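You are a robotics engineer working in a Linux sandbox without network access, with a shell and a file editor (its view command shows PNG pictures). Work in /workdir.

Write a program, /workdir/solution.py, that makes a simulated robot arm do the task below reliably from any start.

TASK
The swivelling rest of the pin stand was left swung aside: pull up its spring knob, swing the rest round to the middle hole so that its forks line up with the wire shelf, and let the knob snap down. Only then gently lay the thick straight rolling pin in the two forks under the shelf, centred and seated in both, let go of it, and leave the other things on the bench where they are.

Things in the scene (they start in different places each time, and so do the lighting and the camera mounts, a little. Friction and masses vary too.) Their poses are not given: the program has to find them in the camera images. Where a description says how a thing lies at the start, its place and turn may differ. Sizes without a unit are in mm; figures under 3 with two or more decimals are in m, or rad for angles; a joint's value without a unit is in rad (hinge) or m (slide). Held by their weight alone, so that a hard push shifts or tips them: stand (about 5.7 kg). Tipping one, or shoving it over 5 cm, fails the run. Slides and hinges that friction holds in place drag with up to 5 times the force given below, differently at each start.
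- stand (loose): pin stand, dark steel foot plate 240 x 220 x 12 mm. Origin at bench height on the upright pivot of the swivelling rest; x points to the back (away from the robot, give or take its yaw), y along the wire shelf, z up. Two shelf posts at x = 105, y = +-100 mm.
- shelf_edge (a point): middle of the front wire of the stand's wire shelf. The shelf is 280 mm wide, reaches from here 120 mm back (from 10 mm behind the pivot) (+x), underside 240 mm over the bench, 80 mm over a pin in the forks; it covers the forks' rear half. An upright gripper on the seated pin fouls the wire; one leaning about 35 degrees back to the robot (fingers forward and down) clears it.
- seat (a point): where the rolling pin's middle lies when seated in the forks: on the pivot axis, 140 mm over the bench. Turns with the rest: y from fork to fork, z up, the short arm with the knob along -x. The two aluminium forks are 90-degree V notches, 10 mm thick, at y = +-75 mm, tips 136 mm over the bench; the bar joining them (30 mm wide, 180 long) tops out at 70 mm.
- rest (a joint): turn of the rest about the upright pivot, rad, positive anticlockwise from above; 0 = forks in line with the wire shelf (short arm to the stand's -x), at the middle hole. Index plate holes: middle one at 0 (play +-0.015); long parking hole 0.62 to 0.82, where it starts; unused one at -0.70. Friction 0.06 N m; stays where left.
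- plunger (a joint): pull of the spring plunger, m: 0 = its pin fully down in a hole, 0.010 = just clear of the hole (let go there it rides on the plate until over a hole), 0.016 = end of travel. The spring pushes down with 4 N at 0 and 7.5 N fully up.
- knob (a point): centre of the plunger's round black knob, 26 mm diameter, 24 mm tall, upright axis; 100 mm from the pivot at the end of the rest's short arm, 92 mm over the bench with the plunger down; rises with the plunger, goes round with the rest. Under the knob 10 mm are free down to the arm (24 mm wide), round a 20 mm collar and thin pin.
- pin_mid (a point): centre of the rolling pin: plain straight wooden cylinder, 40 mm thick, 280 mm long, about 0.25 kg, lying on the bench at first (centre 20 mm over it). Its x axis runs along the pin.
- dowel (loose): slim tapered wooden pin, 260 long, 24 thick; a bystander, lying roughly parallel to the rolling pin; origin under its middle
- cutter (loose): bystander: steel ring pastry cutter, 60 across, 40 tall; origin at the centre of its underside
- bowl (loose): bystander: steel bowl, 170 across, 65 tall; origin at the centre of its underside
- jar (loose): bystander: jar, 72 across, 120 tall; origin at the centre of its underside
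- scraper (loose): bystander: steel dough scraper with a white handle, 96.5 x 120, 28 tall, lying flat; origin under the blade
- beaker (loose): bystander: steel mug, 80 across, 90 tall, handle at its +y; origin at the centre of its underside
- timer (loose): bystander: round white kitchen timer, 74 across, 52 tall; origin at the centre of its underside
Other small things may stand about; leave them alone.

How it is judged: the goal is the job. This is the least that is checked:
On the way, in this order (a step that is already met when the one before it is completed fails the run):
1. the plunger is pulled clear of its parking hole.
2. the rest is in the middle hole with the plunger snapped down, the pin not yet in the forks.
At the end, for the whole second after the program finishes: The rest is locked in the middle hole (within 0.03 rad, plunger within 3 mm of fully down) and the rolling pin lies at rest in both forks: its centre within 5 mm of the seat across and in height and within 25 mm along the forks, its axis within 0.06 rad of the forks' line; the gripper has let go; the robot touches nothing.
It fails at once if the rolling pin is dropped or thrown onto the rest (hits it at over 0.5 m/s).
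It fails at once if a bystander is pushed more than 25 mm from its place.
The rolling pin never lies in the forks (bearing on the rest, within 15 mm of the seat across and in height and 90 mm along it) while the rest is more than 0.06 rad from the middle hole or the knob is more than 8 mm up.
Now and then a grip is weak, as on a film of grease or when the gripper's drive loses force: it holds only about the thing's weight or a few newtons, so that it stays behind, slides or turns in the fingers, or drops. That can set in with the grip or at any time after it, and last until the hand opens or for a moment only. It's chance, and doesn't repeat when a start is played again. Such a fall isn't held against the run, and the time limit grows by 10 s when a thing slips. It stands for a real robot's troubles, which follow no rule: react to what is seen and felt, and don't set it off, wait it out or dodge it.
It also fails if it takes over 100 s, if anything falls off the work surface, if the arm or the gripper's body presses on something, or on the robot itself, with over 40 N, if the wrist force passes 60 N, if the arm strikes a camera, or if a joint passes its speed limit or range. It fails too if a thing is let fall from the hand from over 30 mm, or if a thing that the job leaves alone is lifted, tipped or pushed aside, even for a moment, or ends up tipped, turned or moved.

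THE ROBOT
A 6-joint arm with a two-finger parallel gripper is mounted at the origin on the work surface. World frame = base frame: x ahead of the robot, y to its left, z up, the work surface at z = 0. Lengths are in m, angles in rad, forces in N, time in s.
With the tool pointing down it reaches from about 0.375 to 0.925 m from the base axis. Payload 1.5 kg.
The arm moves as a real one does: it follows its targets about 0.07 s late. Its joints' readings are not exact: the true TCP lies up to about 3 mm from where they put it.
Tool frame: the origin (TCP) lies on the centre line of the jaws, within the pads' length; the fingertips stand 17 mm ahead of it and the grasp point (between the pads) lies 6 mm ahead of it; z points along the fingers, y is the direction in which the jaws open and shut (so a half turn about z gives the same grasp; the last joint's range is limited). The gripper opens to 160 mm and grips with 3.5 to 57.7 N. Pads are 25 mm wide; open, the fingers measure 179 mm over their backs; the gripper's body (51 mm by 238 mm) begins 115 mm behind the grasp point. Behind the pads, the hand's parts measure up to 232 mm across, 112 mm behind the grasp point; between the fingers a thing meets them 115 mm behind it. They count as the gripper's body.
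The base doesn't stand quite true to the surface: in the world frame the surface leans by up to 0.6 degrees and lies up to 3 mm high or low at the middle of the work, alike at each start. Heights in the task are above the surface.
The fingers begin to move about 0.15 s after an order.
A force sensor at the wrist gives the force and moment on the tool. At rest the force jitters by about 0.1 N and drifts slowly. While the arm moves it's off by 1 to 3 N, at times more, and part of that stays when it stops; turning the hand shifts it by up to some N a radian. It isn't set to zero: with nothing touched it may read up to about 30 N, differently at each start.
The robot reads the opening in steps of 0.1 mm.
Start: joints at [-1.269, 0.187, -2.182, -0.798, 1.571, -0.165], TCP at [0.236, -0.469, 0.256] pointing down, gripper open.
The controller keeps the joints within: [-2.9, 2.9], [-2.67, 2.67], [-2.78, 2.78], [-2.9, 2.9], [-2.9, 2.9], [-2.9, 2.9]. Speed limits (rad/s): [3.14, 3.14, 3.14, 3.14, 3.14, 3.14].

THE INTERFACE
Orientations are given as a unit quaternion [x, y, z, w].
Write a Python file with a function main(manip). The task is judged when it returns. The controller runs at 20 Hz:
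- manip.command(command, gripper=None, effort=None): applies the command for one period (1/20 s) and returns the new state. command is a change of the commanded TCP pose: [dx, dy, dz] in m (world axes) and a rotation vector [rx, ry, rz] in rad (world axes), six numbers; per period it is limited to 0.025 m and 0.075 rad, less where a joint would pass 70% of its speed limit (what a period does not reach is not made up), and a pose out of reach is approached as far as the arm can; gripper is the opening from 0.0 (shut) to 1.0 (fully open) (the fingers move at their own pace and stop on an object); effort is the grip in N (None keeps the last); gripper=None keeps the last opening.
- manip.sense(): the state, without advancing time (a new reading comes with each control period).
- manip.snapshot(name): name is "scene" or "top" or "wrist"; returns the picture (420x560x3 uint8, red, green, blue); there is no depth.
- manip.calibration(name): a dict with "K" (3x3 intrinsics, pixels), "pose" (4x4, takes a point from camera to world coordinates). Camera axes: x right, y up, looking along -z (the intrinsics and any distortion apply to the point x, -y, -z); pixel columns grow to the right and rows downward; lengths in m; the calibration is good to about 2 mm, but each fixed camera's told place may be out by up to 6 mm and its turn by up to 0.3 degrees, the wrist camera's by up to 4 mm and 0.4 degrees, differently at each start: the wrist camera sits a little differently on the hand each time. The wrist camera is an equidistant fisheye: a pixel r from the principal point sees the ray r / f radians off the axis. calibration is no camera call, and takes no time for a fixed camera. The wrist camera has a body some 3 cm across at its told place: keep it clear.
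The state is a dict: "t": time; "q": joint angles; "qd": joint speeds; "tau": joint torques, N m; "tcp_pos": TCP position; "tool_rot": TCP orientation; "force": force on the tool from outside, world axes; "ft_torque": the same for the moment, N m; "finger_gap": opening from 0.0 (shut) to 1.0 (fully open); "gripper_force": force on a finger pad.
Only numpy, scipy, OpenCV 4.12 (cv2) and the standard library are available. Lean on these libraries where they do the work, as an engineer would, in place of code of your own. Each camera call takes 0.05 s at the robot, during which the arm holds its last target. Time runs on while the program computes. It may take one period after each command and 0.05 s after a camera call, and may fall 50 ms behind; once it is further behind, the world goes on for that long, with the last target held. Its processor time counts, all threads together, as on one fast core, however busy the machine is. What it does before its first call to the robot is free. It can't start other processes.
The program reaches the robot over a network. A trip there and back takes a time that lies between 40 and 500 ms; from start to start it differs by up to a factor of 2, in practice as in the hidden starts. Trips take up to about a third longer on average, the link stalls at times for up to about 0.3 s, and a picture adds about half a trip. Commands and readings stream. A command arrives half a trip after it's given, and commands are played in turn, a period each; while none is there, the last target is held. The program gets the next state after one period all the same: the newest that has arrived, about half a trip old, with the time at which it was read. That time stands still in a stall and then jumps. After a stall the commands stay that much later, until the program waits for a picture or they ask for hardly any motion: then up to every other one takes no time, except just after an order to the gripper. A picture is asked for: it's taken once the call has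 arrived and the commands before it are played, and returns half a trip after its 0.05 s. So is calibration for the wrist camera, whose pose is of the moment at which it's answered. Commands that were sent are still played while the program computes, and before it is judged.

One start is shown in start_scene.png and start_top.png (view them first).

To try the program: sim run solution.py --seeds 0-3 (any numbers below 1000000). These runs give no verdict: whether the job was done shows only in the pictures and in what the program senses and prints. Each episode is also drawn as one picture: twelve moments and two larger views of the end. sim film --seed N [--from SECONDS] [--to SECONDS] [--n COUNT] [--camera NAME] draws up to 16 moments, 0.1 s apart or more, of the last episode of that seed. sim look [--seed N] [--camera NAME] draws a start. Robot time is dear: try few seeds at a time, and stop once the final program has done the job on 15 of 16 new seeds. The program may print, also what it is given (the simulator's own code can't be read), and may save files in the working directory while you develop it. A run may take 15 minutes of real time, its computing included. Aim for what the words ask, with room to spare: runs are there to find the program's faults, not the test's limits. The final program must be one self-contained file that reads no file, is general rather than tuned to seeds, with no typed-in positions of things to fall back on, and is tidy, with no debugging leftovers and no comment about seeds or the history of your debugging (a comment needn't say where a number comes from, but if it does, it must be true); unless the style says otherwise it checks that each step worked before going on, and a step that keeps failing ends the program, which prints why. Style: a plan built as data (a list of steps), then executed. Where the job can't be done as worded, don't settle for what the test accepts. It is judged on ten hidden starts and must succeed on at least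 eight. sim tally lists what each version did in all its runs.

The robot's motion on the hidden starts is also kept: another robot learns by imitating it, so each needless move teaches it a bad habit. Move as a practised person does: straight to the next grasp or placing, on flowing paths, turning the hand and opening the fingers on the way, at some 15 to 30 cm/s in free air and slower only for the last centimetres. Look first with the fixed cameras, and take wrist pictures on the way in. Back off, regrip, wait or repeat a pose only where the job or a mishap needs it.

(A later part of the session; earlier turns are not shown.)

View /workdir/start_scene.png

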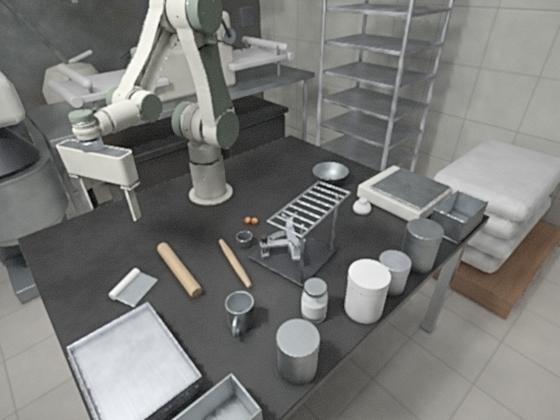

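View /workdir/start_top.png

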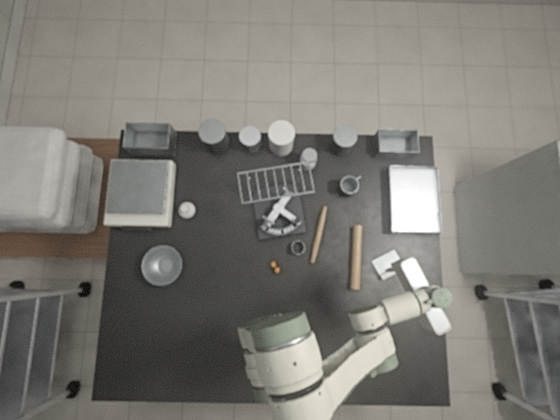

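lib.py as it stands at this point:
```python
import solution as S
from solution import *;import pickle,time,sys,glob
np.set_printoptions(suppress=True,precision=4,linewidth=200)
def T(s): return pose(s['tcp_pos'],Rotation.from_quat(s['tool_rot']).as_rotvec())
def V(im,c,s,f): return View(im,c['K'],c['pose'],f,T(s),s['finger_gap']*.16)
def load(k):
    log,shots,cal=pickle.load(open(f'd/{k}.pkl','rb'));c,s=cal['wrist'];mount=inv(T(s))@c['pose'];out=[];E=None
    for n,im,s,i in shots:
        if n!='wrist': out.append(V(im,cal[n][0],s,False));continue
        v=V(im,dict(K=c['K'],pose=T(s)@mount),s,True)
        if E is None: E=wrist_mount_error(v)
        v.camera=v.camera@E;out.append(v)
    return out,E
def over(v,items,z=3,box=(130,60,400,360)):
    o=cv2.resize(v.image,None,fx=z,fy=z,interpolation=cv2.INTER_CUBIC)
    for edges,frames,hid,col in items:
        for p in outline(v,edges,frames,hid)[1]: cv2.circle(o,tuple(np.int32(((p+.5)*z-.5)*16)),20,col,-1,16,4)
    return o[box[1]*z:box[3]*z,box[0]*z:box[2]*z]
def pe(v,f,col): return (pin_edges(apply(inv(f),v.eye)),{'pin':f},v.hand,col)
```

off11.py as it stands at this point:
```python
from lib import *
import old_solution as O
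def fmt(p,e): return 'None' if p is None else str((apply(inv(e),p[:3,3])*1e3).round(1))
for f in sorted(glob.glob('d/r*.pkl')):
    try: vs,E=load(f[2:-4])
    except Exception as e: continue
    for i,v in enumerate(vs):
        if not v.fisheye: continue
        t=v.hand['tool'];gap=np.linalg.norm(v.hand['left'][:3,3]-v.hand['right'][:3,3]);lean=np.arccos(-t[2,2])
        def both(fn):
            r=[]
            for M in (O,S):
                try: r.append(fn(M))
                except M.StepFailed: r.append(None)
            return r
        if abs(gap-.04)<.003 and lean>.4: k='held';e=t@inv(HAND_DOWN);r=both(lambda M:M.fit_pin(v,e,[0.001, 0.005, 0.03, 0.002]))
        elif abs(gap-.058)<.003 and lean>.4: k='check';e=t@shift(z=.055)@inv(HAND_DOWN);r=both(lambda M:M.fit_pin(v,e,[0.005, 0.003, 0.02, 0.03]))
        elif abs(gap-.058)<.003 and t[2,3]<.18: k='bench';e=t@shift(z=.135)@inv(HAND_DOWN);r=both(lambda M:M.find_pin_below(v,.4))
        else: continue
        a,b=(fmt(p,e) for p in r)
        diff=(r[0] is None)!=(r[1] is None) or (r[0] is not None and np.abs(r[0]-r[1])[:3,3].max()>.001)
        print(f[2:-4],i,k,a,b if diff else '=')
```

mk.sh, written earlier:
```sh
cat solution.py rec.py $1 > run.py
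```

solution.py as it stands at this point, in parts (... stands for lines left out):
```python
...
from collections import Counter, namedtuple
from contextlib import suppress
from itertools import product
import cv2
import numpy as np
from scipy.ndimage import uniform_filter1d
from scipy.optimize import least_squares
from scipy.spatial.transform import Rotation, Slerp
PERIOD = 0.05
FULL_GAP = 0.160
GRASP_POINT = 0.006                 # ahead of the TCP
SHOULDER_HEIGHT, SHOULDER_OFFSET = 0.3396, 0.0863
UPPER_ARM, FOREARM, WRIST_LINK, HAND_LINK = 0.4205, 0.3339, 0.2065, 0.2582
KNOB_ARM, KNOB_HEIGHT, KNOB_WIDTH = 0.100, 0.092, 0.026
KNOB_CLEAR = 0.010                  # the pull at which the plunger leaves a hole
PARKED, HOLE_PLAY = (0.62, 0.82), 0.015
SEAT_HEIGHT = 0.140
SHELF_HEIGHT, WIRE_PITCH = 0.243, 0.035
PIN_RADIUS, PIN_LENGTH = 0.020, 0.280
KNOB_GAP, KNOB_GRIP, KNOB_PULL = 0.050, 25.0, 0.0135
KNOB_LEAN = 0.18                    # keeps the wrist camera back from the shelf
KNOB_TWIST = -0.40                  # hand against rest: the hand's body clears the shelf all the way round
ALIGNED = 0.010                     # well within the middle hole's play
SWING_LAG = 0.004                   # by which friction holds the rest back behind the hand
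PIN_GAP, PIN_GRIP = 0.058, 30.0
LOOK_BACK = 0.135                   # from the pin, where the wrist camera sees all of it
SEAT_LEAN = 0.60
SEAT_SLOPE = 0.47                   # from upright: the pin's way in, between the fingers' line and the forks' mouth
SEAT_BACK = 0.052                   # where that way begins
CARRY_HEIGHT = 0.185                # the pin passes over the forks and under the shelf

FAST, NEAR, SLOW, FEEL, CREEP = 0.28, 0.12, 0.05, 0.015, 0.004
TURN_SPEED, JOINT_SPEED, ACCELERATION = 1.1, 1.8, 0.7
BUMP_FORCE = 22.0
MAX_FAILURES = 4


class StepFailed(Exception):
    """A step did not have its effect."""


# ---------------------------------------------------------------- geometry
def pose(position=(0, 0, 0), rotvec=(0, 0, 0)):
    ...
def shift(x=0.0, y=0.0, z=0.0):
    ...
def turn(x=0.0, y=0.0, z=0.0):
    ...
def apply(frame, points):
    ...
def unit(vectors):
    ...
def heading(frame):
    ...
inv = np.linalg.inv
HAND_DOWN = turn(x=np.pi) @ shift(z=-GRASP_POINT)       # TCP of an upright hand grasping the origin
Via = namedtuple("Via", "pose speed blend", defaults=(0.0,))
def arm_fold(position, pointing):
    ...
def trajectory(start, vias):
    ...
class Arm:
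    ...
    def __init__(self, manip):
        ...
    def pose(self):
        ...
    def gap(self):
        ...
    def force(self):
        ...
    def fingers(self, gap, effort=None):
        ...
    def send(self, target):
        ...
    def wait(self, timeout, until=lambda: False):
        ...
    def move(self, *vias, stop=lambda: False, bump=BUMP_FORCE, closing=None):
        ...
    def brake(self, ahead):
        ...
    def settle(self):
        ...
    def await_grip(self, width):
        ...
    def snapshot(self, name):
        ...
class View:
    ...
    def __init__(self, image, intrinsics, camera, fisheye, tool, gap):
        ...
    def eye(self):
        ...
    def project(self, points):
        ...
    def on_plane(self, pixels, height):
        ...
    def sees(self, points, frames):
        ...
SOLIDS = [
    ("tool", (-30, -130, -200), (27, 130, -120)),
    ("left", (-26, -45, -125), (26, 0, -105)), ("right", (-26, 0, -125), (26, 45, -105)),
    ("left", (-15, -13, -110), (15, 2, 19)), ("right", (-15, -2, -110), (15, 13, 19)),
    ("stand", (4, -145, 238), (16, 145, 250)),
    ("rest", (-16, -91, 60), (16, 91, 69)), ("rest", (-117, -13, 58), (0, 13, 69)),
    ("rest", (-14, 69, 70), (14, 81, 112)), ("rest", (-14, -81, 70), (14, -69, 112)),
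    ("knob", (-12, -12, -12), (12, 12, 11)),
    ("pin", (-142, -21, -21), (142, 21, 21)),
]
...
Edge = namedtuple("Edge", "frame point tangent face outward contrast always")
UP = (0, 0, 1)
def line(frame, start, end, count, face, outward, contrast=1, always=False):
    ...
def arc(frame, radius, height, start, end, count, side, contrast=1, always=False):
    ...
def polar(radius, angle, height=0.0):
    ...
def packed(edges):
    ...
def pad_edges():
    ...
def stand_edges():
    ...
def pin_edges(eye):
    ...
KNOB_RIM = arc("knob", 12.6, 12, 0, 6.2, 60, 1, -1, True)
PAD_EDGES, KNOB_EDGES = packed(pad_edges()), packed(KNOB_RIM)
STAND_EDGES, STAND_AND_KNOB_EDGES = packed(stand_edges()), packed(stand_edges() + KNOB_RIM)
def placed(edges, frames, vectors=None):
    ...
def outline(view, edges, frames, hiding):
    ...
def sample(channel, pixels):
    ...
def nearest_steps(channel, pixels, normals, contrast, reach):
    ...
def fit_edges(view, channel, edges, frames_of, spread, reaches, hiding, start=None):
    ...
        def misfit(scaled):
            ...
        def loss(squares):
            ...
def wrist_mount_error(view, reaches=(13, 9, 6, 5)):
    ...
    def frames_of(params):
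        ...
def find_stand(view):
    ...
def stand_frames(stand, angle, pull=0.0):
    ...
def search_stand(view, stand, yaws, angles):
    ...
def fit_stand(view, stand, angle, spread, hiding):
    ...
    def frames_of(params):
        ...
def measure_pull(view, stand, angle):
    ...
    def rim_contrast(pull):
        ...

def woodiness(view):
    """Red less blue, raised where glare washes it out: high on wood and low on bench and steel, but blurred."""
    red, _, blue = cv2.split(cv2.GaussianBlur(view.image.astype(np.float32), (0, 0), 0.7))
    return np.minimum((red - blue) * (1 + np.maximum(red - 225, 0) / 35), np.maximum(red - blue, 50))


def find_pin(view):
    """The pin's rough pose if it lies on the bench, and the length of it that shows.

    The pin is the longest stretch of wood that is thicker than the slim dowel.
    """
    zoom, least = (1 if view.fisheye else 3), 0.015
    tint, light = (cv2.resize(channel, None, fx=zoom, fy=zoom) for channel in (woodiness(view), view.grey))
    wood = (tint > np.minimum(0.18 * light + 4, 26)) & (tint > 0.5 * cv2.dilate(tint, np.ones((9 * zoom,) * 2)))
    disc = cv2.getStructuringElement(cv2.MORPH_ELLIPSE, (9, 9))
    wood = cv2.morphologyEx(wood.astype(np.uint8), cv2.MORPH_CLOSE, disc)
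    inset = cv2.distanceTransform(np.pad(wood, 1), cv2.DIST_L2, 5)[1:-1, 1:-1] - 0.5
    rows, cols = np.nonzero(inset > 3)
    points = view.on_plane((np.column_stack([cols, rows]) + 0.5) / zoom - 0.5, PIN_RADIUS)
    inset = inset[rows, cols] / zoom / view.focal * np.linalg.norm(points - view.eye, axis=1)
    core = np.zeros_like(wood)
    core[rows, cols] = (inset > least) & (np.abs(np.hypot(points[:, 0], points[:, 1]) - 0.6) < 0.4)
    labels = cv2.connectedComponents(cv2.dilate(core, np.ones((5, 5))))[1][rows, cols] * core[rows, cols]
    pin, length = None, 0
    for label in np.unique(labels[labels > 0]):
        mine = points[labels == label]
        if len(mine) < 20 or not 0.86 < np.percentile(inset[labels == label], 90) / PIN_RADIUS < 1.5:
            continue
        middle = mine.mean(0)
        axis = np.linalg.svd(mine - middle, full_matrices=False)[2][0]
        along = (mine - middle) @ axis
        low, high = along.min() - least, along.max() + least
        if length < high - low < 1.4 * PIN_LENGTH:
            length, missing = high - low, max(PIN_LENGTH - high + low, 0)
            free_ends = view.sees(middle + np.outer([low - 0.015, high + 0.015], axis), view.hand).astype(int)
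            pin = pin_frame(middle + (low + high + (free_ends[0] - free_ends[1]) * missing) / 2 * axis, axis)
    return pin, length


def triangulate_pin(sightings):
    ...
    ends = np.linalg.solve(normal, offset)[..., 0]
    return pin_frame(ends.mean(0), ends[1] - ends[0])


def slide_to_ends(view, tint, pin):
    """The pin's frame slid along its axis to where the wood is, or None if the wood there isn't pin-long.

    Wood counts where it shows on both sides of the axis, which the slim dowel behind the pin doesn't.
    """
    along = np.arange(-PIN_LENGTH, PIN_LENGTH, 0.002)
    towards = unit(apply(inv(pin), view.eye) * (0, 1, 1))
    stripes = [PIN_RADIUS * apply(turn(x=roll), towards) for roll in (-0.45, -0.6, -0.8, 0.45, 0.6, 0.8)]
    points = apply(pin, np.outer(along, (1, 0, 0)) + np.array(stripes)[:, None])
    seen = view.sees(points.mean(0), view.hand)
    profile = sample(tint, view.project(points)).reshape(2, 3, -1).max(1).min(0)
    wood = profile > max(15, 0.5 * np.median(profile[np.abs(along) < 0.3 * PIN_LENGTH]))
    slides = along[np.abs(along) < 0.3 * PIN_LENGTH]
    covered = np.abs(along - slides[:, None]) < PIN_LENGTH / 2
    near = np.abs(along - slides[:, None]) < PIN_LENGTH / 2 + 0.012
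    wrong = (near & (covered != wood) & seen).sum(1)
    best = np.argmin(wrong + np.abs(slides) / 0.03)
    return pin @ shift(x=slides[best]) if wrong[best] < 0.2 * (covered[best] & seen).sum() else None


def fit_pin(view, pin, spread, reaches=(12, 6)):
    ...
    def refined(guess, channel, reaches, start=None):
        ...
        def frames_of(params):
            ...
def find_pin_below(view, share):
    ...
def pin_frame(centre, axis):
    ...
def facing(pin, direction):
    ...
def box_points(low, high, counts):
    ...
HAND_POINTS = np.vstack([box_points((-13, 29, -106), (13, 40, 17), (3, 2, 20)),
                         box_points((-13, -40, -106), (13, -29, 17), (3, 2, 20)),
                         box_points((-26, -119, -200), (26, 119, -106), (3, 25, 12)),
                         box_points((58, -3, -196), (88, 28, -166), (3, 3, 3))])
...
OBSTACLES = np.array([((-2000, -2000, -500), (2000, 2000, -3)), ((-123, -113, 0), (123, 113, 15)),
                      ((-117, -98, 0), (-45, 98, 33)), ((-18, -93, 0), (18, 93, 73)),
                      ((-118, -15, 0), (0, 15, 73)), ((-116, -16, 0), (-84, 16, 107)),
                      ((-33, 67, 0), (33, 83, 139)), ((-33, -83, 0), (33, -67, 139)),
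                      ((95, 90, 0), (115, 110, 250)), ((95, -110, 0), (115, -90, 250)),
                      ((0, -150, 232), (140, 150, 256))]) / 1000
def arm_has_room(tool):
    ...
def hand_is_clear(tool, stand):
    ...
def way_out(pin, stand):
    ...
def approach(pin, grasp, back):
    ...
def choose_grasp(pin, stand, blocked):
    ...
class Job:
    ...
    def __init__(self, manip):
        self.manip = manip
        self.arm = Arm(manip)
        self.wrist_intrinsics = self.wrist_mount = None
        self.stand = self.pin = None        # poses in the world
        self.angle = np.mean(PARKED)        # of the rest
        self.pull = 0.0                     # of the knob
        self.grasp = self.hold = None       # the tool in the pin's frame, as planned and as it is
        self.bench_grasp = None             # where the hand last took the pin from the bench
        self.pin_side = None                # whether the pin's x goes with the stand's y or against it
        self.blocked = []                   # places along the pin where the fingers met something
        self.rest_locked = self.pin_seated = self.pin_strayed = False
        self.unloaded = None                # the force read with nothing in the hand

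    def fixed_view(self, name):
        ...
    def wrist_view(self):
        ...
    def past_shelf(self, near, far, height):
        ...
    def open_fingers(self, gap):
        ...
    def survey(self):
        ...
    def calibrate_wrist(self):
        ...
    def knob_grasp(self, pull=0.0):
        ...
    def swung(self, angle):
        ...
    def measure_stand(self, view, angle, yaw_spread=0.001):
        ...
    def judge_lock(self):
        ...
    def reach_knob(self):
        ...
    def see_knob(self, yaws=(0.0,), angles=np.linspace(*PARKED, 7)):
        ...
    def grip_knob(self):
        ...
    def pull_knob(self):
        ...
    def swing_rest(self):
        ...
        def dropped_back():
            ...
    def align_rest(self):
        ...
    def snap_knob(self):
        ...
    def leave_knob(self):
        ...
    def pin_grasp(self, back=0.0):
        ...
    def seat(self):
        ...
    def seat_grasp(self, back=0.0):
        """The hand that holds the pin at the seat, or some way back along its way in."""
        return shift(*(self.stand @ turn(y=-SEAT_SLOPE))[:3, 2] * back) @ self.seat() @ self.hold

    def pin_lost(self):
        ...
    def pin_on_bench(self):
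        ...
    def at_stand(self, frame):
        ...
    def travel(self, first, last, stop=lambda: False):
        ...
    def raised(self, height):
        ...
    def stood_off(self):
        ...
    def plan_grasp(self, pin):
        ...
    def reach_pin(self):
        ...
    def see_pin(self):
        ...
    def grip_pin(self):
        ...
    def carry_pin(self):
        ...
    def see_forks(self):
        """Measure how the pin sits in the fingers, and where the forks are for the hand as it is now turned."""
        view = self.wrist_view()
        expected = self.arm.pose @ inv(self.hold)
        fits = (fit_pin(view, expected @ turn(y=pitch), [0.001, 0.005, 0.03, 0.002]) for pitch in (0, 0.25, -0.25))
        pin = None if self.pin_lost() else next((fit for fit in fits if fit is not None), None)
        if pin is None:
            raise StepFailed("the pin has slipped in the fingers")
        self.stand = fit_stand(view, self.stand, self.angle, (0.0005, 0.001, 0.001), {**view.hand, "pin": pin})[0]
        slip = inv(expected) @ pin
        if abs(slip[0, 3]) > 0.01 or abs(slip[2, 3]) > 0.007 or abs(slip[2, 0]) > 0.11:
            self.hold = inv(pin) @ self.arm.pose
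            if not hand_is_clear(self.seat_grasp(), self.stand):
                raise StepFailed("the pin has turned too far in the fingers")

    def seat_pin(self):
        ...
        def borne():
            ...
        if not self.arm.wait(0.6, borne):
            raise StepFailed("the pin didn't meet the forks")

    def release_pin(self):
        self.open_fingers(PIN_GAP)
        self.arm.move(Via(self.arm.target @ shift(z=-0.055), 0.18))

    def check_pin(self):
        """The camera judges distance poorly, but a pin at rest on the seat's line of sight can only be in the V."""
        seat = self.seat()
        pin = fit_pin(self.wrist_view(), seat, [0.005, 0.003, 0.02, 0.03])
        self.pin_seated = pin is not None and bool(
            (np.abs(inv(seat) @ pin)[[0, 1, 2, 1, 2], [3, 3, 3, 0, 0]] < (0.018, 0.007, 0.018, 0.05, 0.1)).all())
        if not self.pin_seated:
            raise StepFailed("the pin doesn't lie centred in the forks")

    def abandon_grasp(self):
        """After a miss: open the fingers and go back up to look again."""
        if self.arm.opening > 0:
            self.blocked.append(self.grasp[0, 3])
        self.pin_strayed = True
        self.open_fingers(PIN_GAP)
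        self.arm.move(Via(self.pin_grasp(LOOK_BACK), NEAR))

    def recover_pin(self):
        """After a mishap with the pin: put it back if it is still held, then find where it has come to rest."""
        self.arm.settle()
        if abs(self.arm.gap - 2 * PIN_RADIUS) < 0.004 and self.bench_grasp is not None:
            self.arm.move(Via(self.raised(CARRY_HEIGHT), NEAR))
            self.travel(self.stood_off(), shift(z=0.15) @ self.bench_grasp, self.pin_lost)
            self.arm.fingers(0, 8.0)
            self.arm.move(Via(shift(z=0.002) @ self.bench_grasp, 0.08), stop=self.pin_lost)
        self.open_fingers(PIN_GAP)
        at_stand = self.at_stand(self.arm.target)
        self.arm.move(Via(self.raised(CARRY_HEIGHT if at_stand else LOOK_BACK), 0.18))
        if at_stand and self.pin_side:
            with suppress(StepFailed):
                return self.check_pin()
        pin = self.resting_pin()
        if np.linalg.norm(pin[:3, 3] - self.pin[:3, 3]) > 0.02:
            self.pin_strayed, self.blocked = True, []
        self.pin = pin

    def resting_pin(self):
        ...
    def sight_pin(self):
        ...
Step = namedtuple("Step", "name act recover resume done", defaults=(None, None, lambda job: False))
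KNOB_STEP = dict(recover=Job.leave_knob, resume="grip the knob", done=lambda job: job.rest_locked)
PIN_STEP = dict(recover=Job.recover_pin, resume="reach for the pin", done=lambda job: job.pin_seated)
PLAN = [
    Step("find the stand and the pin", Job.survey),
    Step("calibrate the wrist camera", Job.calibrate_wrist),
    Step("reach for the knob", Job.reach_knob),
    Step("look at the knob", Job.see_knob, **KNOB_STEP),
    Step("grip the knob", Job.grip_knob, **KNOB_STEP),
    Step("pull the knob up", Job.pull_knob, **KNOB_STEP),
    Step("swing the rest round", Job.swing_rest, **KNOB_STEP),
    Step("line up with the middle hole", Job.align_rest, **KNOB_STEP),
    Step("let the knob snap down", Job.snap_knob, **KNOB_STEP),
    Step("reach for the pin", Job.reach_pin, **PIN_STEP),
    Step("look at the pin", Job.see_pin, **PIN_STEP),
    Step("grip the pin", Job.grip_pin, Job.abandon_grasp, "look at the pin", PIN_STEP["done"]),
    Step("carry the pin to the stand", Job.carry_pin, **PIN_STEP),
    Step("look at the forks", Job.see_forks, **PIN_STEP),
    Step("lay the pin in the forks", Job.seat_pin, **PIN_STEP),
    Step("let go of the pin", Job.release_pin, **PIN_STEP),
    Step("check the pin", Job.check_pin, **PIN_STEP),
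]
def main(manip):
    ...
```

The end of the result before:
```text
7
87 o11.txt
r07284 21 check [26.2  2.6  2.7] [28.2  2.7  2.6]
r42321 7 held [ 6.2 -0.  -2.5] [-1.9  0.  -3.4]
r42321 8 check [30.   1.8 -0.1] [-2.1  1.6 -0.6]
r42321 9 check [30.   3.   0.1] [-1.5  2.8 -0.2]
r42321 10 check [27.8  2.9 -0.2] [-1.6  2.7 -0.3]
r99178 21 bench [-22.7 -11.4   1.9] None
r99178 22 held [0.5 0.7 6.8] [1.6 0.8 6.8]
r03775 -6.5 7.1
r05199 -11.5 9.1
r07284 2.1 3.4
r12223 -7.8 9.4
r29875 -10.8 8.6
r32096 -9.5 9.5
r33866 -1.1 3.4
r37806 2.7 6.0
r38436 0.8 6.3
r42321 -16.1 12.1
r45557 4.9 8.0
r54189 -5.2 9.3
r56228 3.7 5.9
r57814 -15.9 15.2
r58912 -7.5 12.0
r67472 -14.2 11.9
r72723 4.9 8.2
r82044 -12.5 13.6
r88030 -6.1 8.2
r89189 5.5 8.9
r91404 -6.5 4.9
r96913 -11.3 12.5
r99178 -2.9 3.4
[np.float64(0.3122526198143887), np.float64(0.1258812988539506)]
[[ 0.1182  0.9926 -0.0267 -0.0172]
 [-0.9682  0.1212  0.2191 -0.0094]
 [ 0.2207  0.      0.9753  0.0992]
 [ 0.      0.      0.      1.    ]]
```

```bash
cd /workdir && python - <<'E'
s=open('solution.py').read()
def rep(a,b):
    global s
    assert s.count(a)==1,a
    s=s.replace(a,b)
a=s.index("    def check_pin(self):");b=s.index("    def abandon_grasp(self):")
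s=s[:a]+'''    def pin_in_forks(self):
        """The pin's pose if it lies in both forks, else None; notes whether it is centred too.

        The camera judges distance poorly, but a pin at rest on the seat's line of sight can only be in the V.
        """
        seat = self.seat()
        pin = fit_pin(self.wrist_view(), seat, [0.005, 0.003, 0.02, 0.03])
        if pin is None:
            return None
        error = inv(seat) @ pin
        if (np.abs(error[1:3, 3]) > (0.007, 0.018)).any() or (np.abs(error[1:3, 0]) > (0.05, 0.1)).any():
            return None
        self.pin_seated = abs(error[0, 3]) < 0.018
        return seat @ shift(x=error[0, 3])

    def check_pin(self):
        if self.pin_in_forks() is None or not self.pin_seated:
            raise StepFailed("the pin doesn't lie centred in the forks")

'''+s[b:]
rep('''        if at_stand and self.pin_side:
            with suppress(StepFailed):
                return self.check_pin()
        pin = self.resting_pin()
''','''        pin = None
        if at_stand and self.pin_side:
            with suppress(StepFailed):
                pin = self.pin_in_forks()
        if pin is None:
            pin = self.resting_pin()
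''')
rep('''SEAT_BACK = 0.052                   # where that way begins
''','''SEAT_BACK = 0.052                   # where that way begins
SEAT_SHORT = 0.001                  # aims at the forks' near face, which the pin meets at a glancing angle
''')
rep('''        return shift(*(self.stand @ turn(y=-SEAT_SLOPE))[:3, 2] * back) @ self.seat() @ self.hold
''','''        offset = (self.stand @ turn(y=-SEAT_SLOPE))[:3, 2] * back - self.stand[:3, 0] * SEAT_SHORT
        return shift(*offset) @ self.seat() @ self.hold
''')
open('solution.py','w').write(s)
E
cat > off13.py <<'E'
from lib import *
vs,E=load('r99178');v=vs[21];p,l=find_pin(v);print(l)
o=S.slide_to_ends
def sl(view,tint,pin):
    r=o(view,tint,pin);print('slide',None if r is None else (inv(pin)@r)[0,3]);return r
S.slide_to_ends=sl
print(S.fit_pin(v,p,[0.005, 0.004, 0.02, 0.03]))
cv2.imwrite('o.png',np.hstack([over(v,[pe(v,p,(255,0,0))],2,(0,0,560,420)),cv2.resize(np.dstack([np.uint8(np.clip(woodiness(v)*3,0,255))]*3),None,fx=2,fy=2)[:,300:800]])[...,::-1])
E
python off13.py
```

View /workdir/o.png

```text
0.11947694629613595
slide None
None
```

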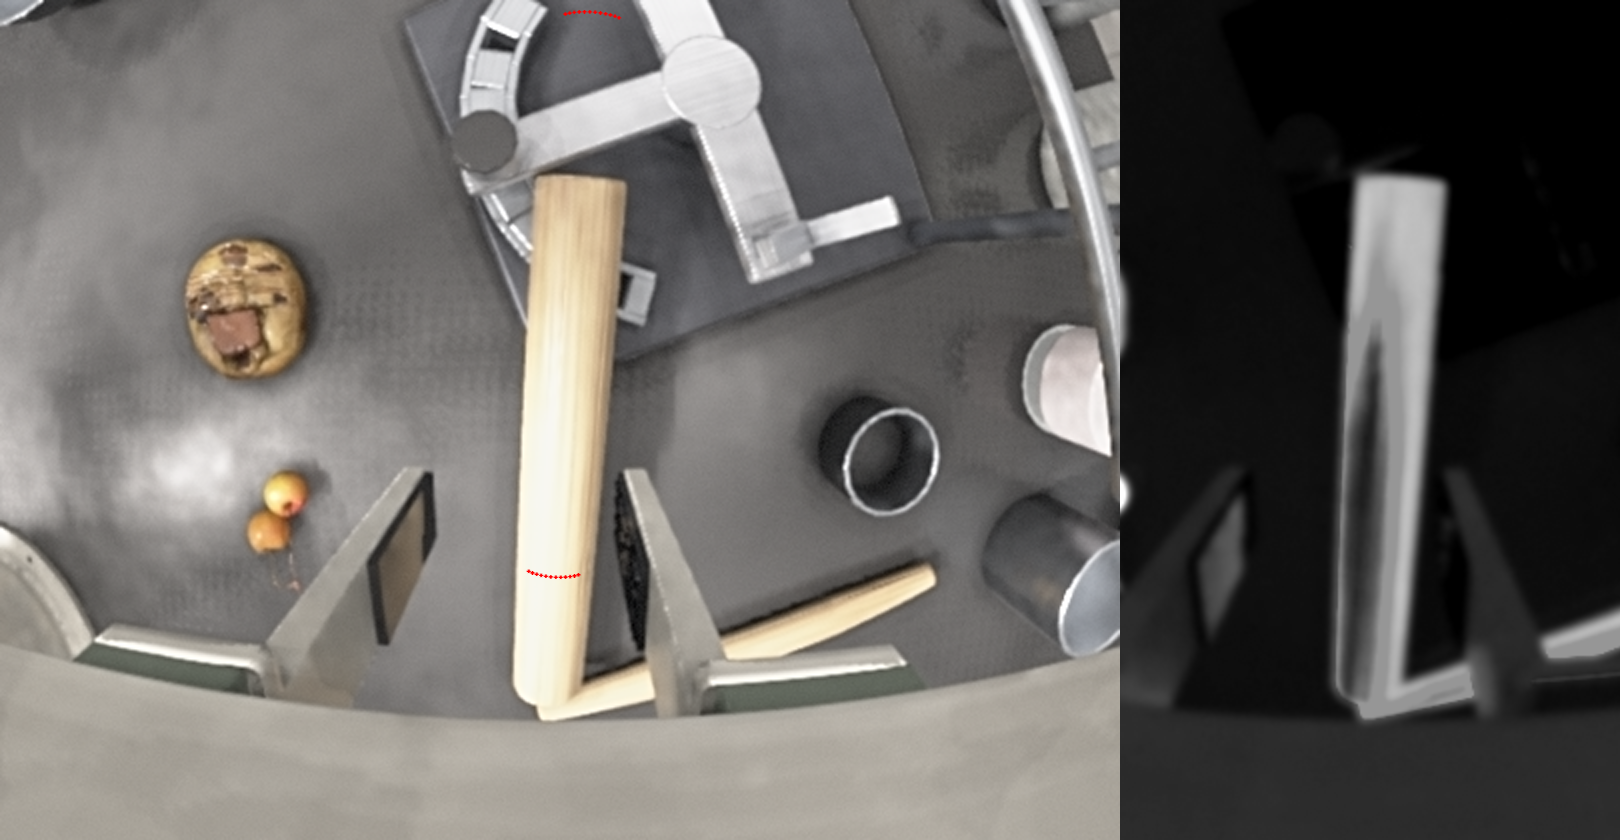

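```bash
cd /workdir && python - <<'E'
s=open('solution.py').read()
def rep(a,b):
    global s
    assert s.count(a)==1,a
    s=s.replace(a,b)
rep('''    disc = cv2.getStructuringElement(cv2.MORPH_ELLIPSE, (9, 9))
    wood = cv2.morphologyEx(wood.astype(np.uint8), cv2.MORPH_CLOSE, disc)
''','''    wood = closed(wood | (closed(wood, 27) & (light > GLARE)), 9)
''')
rep('''def find_pin(view):
''','''def closed(mask, size):
    disc = cv2.getStructuringElement(cv2.MORPH_ELLIPSE, (size, size))
    return cv2.morphologyEx(mask.astype(np.uint8), cv2.MORPH_CLOSE, disc)


def find_pin(view):
''')
rep('''BUMP_FORCE = 22.0
''','''BUMP_FORCE = 22.0
GLARE = 238                         # grey level above which wood loses its colour
''')
rep('''    Wood counts where it shows on both sides of the axis, which the slim dowel behind the pin doesn't.
''','''    Wood counts where it, or glare on it, spans the pin's width; the slim dowel behind the pin doesn't.
''')
rep('''    profile = sample(tint, view.project(points)).reshape(2, 3, -1).max(1).min(0)
    wood = profile > max(15, 0.5 * np.median(profile[np.abs(along) < 0.3 * PIN_LENGTH]))
''','''    tints, lights = (sample(channel, view.project(points)) for channel in (tint, view.grey))
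    tinted = tints > max(15, 0.5 * np.median(tints.max(0)[np.abs(along) < 0.3 * PIN_LENGTH]))
    wood = tinted.any(0) & (tinted | (lights > GLARE)).reshape(2, 3, -1).any(1).all(0)
''')
rep("(-0.45, -0.6, -0.8, 0.45, 0.6, 0.8)","(-0.35, -0.6, -0.85, 0.35, 0.6, 0.85)")
open('solution.py','w').write(s)
E
python off11.py > o11.txt;  grep -v '=$' o11.txt; grep None o11.txt; ls; ls pics | head -20; ls pics | wc -l
```

```text
r03775 6 bench [-2.8 -2.3  0. ] [-3.1 -2.4  1. ]
r07284 21 check [26.2  2.6  2.7] [28.2  2.7  2.6]
r38436 7 held [-0.4  1.2 -2.6] [-0.9  0.5 -0.3]
r42321 7 held [ 6.2 -0.  -2.5] [-1.9  0.  -3.4]
r42321 8 check [30.   1.8 -0.1] [-2.1  1.6 -0.6]
r42321 9 check [30.   3.   0.1] [-1.5  2.8 -0.2]
r42321 10 check [27.8  2.9 -0.2] [-1.6  2.7 -0.3]
r99178 15 bench [-109.9    4.4   -0. ] None
r99178 16 bench [-115.9    4.7    0.2] None
r99178 21 bench [-22.7 -11.4   1.9] [-23.7 -11.3   8. ]
r99178 22 held [0.5 0.7 6.8] [1.6 0.8 6.8]
r07284 9 check None =
r07284 10 check None =
r32096 11 bench None =
r99178 8 check None =
r99178 9 check None =
r99178 12 check None =
r99178 15 bench [-109.9    4.4   -0. ] None
r99178 16 bench [-115.9    4.7    0.2] None
a.png
b.png
base.py
cache.py
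calib.py
calib2.py
d
dbg.py
ed.py
ex1.py
fold.py
i1.py
i2.py
inj.py
kin.py
lib.py
mk.sh
o.png
o11.txt
off1.py
off10.py
off11.py
off12.py
off13.py
off2.py
off3.py
off4.py
off5.py
off6.py
off7.py
off8.py
off9.py
old_solution.py
one.py
paths.py
pics
probe.py
rec.py
run.py
run1.py
run2.py
show.py
solution.py
start_scene.png
start_top.png
t1.py
t2.py
t3.py
t4.py
tops
trace.py
w.png
x.py
film_13_3.png
film_13_4.png
film_13_5.png
film_13_6.png
film_14_4.png
film_20_10.png
film_20_11.png
film_20_12.png
film_20_7.png
film_20_8.png
film_20_9.png
film_21_13.png
film_22_14.png
film_23_15.png
film_24_16.png
film_26_15.png
film_26_17.png
film_28_18.png
film_28_19.png
film_31_106.png
57
```

```bash
cd /workdir && ls tops | head -3; cat t4.py | head -30
```

```text
100.png
101.png
102.png
from base import *;import pickle
from scipy.optimize import least_squares
e=pickle.load(open('d/e0.pkl','rb'));S=e['shots']
tile=[(1,100,40),(2,130,30),(4,170,70),(5,220,50)]
pts=dict(footL=[(57,570),(1112,765),(338,1610),(1703,1573)],footR=[(588,812),(1738,766),(770,1350),(1770,985)],
hil=[(303,610),(1402,688),(540,1432),(1673,1310)],hir=[(322,618),(1429,688),(558,1420),(1673,1288)],hol=[(279,648),(1396,739),(552,1461),(1714,1321)],hor=[(1436,739),(574,1447),(1717,1291)],
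plo=[(126,437),(1138,602),(301,1477),(1564,1533)],pro=[(613,640),(1704,598),(1605,1012)],pri=[(570,576),(1563,1070)],
r_f1=[(603,63),(1535,66),(1085,1155)][:2]+[(1100,1178)],r_f2=[(637,58),(1563,48),(1085,1155)],r_knob=[(481,604),(1640,591),(705,1278),(1590,1114)],r_bar=[(697,277),(1655,238),(1263,1045)],r_arm=[(468,680),(1630,678),(708,1328),(1680,1115)],
r_g1=[(73,229),(1075,383),(1368,1597)],r_g2=[(104,215),(1107,361),(1348,1577)],r_barb=[(696,293),(1652,252),(1275,1052)])
obs=[]
for i,(k,v) in enumerate(pts.items()):
    for X,Y in v:
        t=int(X>=990)+2*int(Y>=858);s,u0,v0=tile[t];obs.append((i,s,(X%990+.5)/3.3-.5+u0,(Y%858+.5)/3.3-.5+v0))
def res(x):
    D=np.eye(4);D[:3,:3]=Rot.from_rotvec(x[3:6]).as_matrix();D[:3,3]=x[:3];P=x[6:].reshape(-1,3)
    return np.r_[np.concatenate([proj(P[i],dict(K=S[s][1]['K'],pose=S[s][1]['pose']@D),True)-(u,v) for i,s,u,v in obs]),x[:3]/.004,x[3:6]/.005]
r=least_squares(res,np.r_[np.zeros(6),np.tile([.5,.27,.05],len(pts))],loss='soft_l1');print(r.x[:6],np.abs(r.fun).mean())
P=dict(zip(pts,r.x[6:].reshape(-1,3)));d=P['footL']-P['footR'];yaw=np.arctan2(d[1],d[0])-np.pi/2;print(yaw,np.linalg.norm(d))
o=(P['r_f1']+P['r_f2']+P['r_g1']+P['r_g2'])/4;dd=P['r_knob']-o;o=P['r_knob']-.1*dd/np.linalg.norm(dd[:2]);o[2]=0;th=np.arctan2(-dd[1],-dd[0]);print(o,th-yaw,e['stand'])
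for k,p in P.items():
    q=(p-o)@Rz(th if k[:2]=='r_' else yaw);print(k,(q*1e3).round(1),round(np.hypot(*q[:2])*1e3,1),round(np.arctan2(-q[1],-q[0]),3))
p=pickle.load(open('d/p1.pkl','rb'))
cr=[e['wrist'][210:370,0:200],e['wrist'][210:370,340:540],S[2][0][210:370,100:300],S[2][0][210:370,250:450],S[3][0][210:370,160:360],S[5][0][210:370,150:350]]
ims=[cv2.resize(c,None,fx=4.5,fy=4.5,interpolation=cv2.INTER_CUBIC) for c in cr]
cv2.imwrite('a.png',np.vstack([np.hstack(ims[i*2:i*2+2]) for i in range(3)])[...,::-1])
```

```bash
cd /workdir && cat > off14.py <<'E'
from lib import *
import old_solution as O
vs,E=load('r42321');t=vs[0];print(cv2.imread('tops/100.png').shape)
K=np.array([[t.focal,0,t.centre[0]],[0,t.focal,t.centre[1]],[0,0,1]])
V0=[(f,View(cv2.imread(f)[...,::-1].copy(),K,t.camera,False,t.hand['tool'],.16)) for f in sorted(glob.glob('tops/*.png'))]
for f in sorted(glob.glob('d/r*.pkl')):
    try: V0.append((f,load(f[2:-4])[0][0]))
    except Exception: pass
L=[];t0=0
for f,v in V0:
    a,la=O.find_pin(v);s=time.process_time();b,lb=S.find_pin(v);t0+=time.process_time()-s;L.append(lb)
    if a is None or b is None or abs(la-lb)>.008 or np.abs(a-b)[:3,3].max()>.005: print(f,la,lb,a[:3,3],b[:3,3])
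print(len(L),np.sort(L)[:8],max(L),t0/len(L))
E
python off14.py
```

```text
(420, 560, 3)
96 [0.2424 0.2802 0.2809 0.2817 0.282  0.282  0.2829 0.2833] 0.2931552010970163 0.1483400875833333
```

```bash
cd /workdir && cat > i3.py <<'E'

_sg=Job.seat_grasp;_rel=Job.release_pin;_off=[0.035]
Job.seat_grasp=lambda s,back=0.0: shift(*(s.stand[:3,1]*_off[0]))@_sg(s,back)
def _r(j):
    _off[0]=0;_rel(j)
PLAN[:]=[st._replace(act=_r) if st.name=='let go of the pin' else st for st in PLAN]
E
sh mk.sh i3.py; sim run run.py --seeds 203; sim tally | tail -2
```

```text
seed 203: ran (35.66 s, 0.39 s of it while the program computed)
  peaks (forces smoothed over 0.04 s; joint_speed as a share of its limit): {'wrist_N': 10.85, 'joint_speed': 0.57}
  printed:
       0.00 survey          [ 547.13 -251.01   20.  ] [-0.95  0.33  0.  ] g  roll 0.00
       4.40 see_knob        [669.45 171.45  -3.84] yaw 0.0122 ang 0.6795 pull -2.0
       6.67 pull_knob       [669.02 171.83  -4.87] yaw 0.0118 ang 0.6795 pull 12.0 F [ 3.98 -0.29 -7.19]
       9.02 align_rest      [669.45 172.09  -4.04] yaw 0.0104 ang -0.0015 pull 11.0 F [ 6.21 -2.07 -7.18]
       9.58 snap_knob       [669.18 171.91  -4.25] yaw 0.0102 ang -0.0002 pull -1.0 F [-1.44  0.22  0.14]
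      12.81 see_pin         [ 550.32 -259.37   16.06] [ 0.95 -0.32  0.01] g 0.0 roll 0.00
      17.86 see_forks       [670.96 171.39  -4.17] yaw 0.0094 ang -0.0002 pull -1.0 inhand [ 0. -0.  6.] tilt -0.000
      18.62 seat_pin        dz 1.5
    rec r42321
      21.47 check_pin       [ -0.82  37.08 138.97] [ 0.01 -1.    0.  ]
    22.1 s, check the pin: the pin doesn't lie centred in the forks
      23.90 see_pin         [672.38 207.77 135.33] [ 0.01 -1.    0.01] g 0.0 roll 0.56
      29.77 see_forks       [670.61 172.28  -4.93] yaw 0.0097 ang -0.0002 pull -1.0 inhand [ 0. -0.  6.] tilt -0.000
      30.42 seat_pin        dz 1.6
      33.56 check_pin       [ -0.12   0.16 139.55] [ 0.01 -1.   -0.  ]
    Done: the rest is locked and the pin lies in its forks.
    rec r42321
seed 203 drawn, picture: /workdir/pics/film_39_203.png
1 run
version 19, run.py: 1 runs, on seeds 203; peak wrist force 11 N, highest fall 0 mm, largest shift of a thing to be left alone 2 mm
The program as it stands hasn't run.
```

```bash
cd /workdir && awk 'length>120' solution.py; sim run solution.py --seeds 210-215; sim tally | tail -1
```

```text
seed 210: ran (23.63 s, 0.34 s of it while the program computed)
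  peaks (forces smoothed over 0.04 s; joint_speed as a share of its limit): {'wrist_N': 11.82, 'joint_speed': 0.37}
  printed:
    Done: the rest is locked and the pin lies in its forks.
seed 211: ran (21.79 s, 0.32 s of it while the program computed)
  peaks (forces smoothed over 0.04 s; joint_speed as a share of its limit): {'wrist_N': 9.44, 'joint_speed': 0.56}
  printed:
    Done: the rest is locked and the pin lies in its forks.
seed 212: ran (20.81 s, 0.28 s of it while the program computed)
  peaks (forces smoothed over 0.04 s; joint_speed as a share of its limit): {'wrist_N': 10.88, 'joint_speed': 0.58}
  printed:
    Done: the rest is locked and the pin lies in its forks.
seed 213: ran (22.43 s, 0.36 s of it while the program computed)
  peaks (forces smoothed over 0.04 s; joint_speed as a share of its limit): {'wrist_N': 12.39, 'joint_speed': 0.45}
  printed:
    Done: the rest is locked and the pin lies in its forks.
seed 214: ran (22.72 s, 0.29 s of it while the program computed)
  peaks (forces smoothed over 0.04 s; joint_speed as a share of its limit): {'wrist_N': 9.78, 'joint_speed': 0.57}
  printed:
    Done: the rest is locked and the pin lies in its forks.
seed 215: ran (21.5 s, 0.2 s of it while the program computed)
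  peaks (forces smoothed over 0.04 s; joint_speed as a share of its limit): {'wrist_N': 9.43, 'joint_speed': 0.57}
  printed:
    Done: the rest is locked and the pin lies in its forks.
seed 210 drawn, picture: /workdir/pics/film_45_210.png
seed 211 drawn, picture: /workdir/pics/film_45_211.png
seed 212 drawn, picture: /workdir/pics/film_45_212.png
seed 213 drawn, picture: /workdir/pics/film_45_213.png
seed 214 drawn, picture: /workdir/pics/film_45_214.png
seed 215 drawn, picture: /workdir/pics/film_45_215.png
6 run
version 20, solution.py as it stands: 6 runs, on seeds 210-215; peak wrist force 12 N, highest fall 0 mm, largest shift of a thing to be left alone 2 mm
```

```bash
cd /workdir && sim run solution.py --seeds 216-220; sim tally | tail -1
```

```text
seed 216: ran (21.98 s, 0.32 s of it while the program computed)
  peaks (forces smoothed over 0.04 s; joint_speed as a share of its limit): {'wrist_N': 9.99, 'joint_speed': 0.47}
  printed:
    Done: the rest is locked and the pin lies in its forks.
seed 217: ran (22.21 s, 0.35 s of it while the program computed)
  peaks (forces smoothed over 0.04 s; joint_speed as a share of its limit): {'wrist_N': 17.34, 'joint_speed': 0.52}
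  printed:
    Done: the rest is locked and the pin lies in its forks.
seed 218: ran (21.2 s, 0.33 s of it while the program computed)
  peaks (forces smoothed over 0.04 s; joint_speed as a share of its limit): {'wrist_N': 9.53, 'joint_speed': 0.49}
  printed:
    Done: the rest is locked and the pin lies in its forks.
seed 219: ran (22.79 s, 0.28 s of it while the program computed)
  peaks (forces smoothed over 0.04 s; joint_speed as a share of its limit): {'wrist_N': 9.23, 'joint_speed': 0.41}
  printed:
    Done: the rest is locked and the pin lies in its forks.
seed 220: ran (23.57 s, 0.28 s of it while the program computed)
  peaks (forces smoothed over 0.04 s; joint_speed as a share of its limit): {'wrist_N': 9.25, 'joint_speed': 0.47}
  printed:
    Done: the rest is locked and the pin lies in its forks.
seed 216 drawn, picture: /workdir/pics/film_50_216.png
seed 217 drawn, picture: /workdir/pics/film_50_217.png
seed 218 drawn, picture: /workdir/pics/film_50_218.png
seed 219 drawn, picture: /workdir/pics/film_50_219.png
seed 220 drawn, picture: /workdir/pics/film_50_220.png
5 run
version 20, solution.py as it stands: 11 runs, on seeds 210-220; peak wrist force 17 N, highest fall 2 mm, largest shift of a thing to be left alone 2 mm
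```

```bash
cd /workdir && sim run solution.py --seeds 221-225; sim tally | tail -1; python - <<'E'
import cv2,glob,numpy as np
t=[]
for s in range(210,226):
    im=cv2.imread(sorted(glob.glob(f'pics/film_*_{s}.png'))[-1])[675:1000,120:480].copy()
    cv2.putText(im,str(s),(5,315),0,.8,(0,255,255),2);t.append(im)
cv2.imwrite('o.png',np.vstack([np.hstack(t[i:i+4]) for i in range(0,16,4)]))
E
```

View /workdir/o.png

```text
seed 221: ran (21.58 s, 0.55 s of it while the program computed)
  peaks (forces smoothed over 0.04 s; joint_speed as a share of its limit): {'wrist_N': 7.7, 'joint_speed': 0.57}
  printed:
    Done: the rest is locked and the pin lies in its forks.
seed 222: ran (22.93 s, 0.4 s of it while the program computed)
  peaks (forces smoothed over 0.04 s; joint_speed as a share of its limit): {'wrist_N': 11.11, 'joint_speed': 0.41}
  printed:
    Done: the rest is locked and the pin lies in its forks.
seed 223: ran (22.26 s, 0.33 s of it while the program computed)
  peaks (forces smoothed over 0.04 s; joint_speed as a share of its limit): {'wrist_N': 10.17, 'joint_speed': 0.52}
  printed:
    Done: the rest is locked and the pin lies in its forks.
seed 224: ran (21.73 s, 0.53 s of it while the program computed)
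  peaks (forces smoothed over 0.04 s; joint_speed as a share of its limit): {'wrist_N': 10.12, 'joint_speed': 0.46}
  printed:
    Done: the rest is locked and the pin lies in its forks.
seed 225: ran (20.62 s, 0.34 s of it while the program computed)
  peaks (forces smoothed over 0.04 s; joint_speed as a share of its limit): {'wrist_N': 10.54, 'joint_speed': 0.57}
  printed:
    Done: the rest is locked and the pin lies in its forks.
seed 221 drawn, picture: /workdir/pics/film_55_221.png
seed 222 drawn, picture: /workdir/pics/film_55_222.png
seed 223 drawn, picture: /workdir/pics/film_55_223.png
seed 224 drawn, picture: /workdir/pics/film_55_224.png
seed 225 drawn, picture: /workdir/pics/film_55_225.png
5 run
version 20, solution.py as it stands: 16 runs, on seeds 210-225; peak wrist force 17 N, highest fall 2 mm, largest shift of a thing to be left alone 2 mm
```

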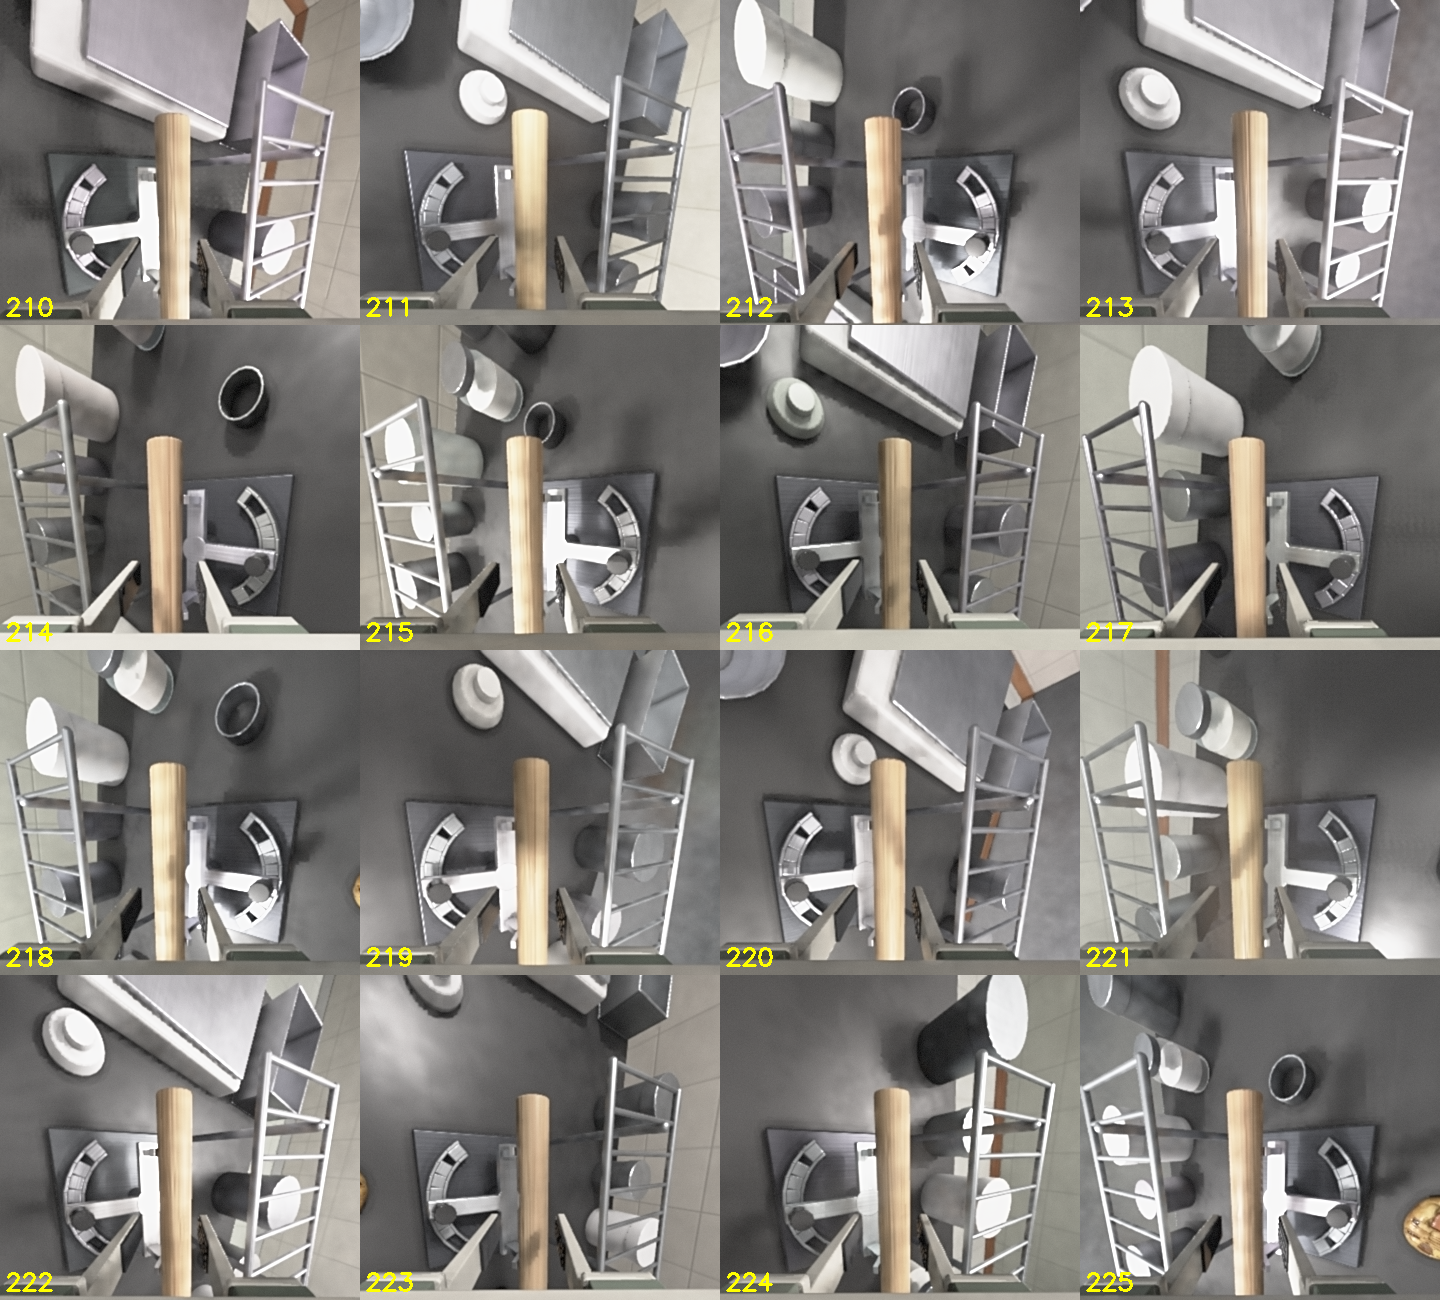

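```bash
cd /workdir && grep -niE 'seed|debug|open\(|print\(|pickle' solution.py; wc -l solution.py; sim tally | tail -7
```

```text
1103:            print(f"{job.arm.state['t']:.1f} s, {step.name}: {reason}")
1105:                print(f"Giving up: '{step.name}' keeps failing.")
1108:    print("Done: the rest is locked and the pin lies in its forks.")
1108 solution.py
version 14, run.py: 3 runs, on seeds 106,113,154; peak wrist force 11 N, highest fall 0 mm, largest shift of a thing to be left alone 2 mm
version 15, run.py: 1 runs, on seeds 18; peak wrist force 61 N, highest fall 28 mm, largest shift of a thing to be left alone 21 mm
version 16, run.py: 1 runs, on seeds 18; peak wrist force 10 N, highest fall 28 mm, largest shift of a thing to be left alone 5 mm
version 17, solution.py: 4 runs, on seeds 200-203; peak wrist force 13 N, highest fall 0 mm, largest shift of a thing to be left alone 2 mm
version 18, run.py: 1 runs, on seeds 203; peak wrist force 18 N, highest fall 0 mm, largest shift of a thing to be left alone 2 mm
version 19, run.py: 1 runs, on seeds 203; peak wrist force 11 N, highest fall 0 mm, largest shift of a thing to be left alone 2 mm
version 20, solution.py as it stands: 16 runs, on seeds 210-225; peak wrist force 17 N, highest fall 2 mm, largest shift of a thing to be left alone 2 mm
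```

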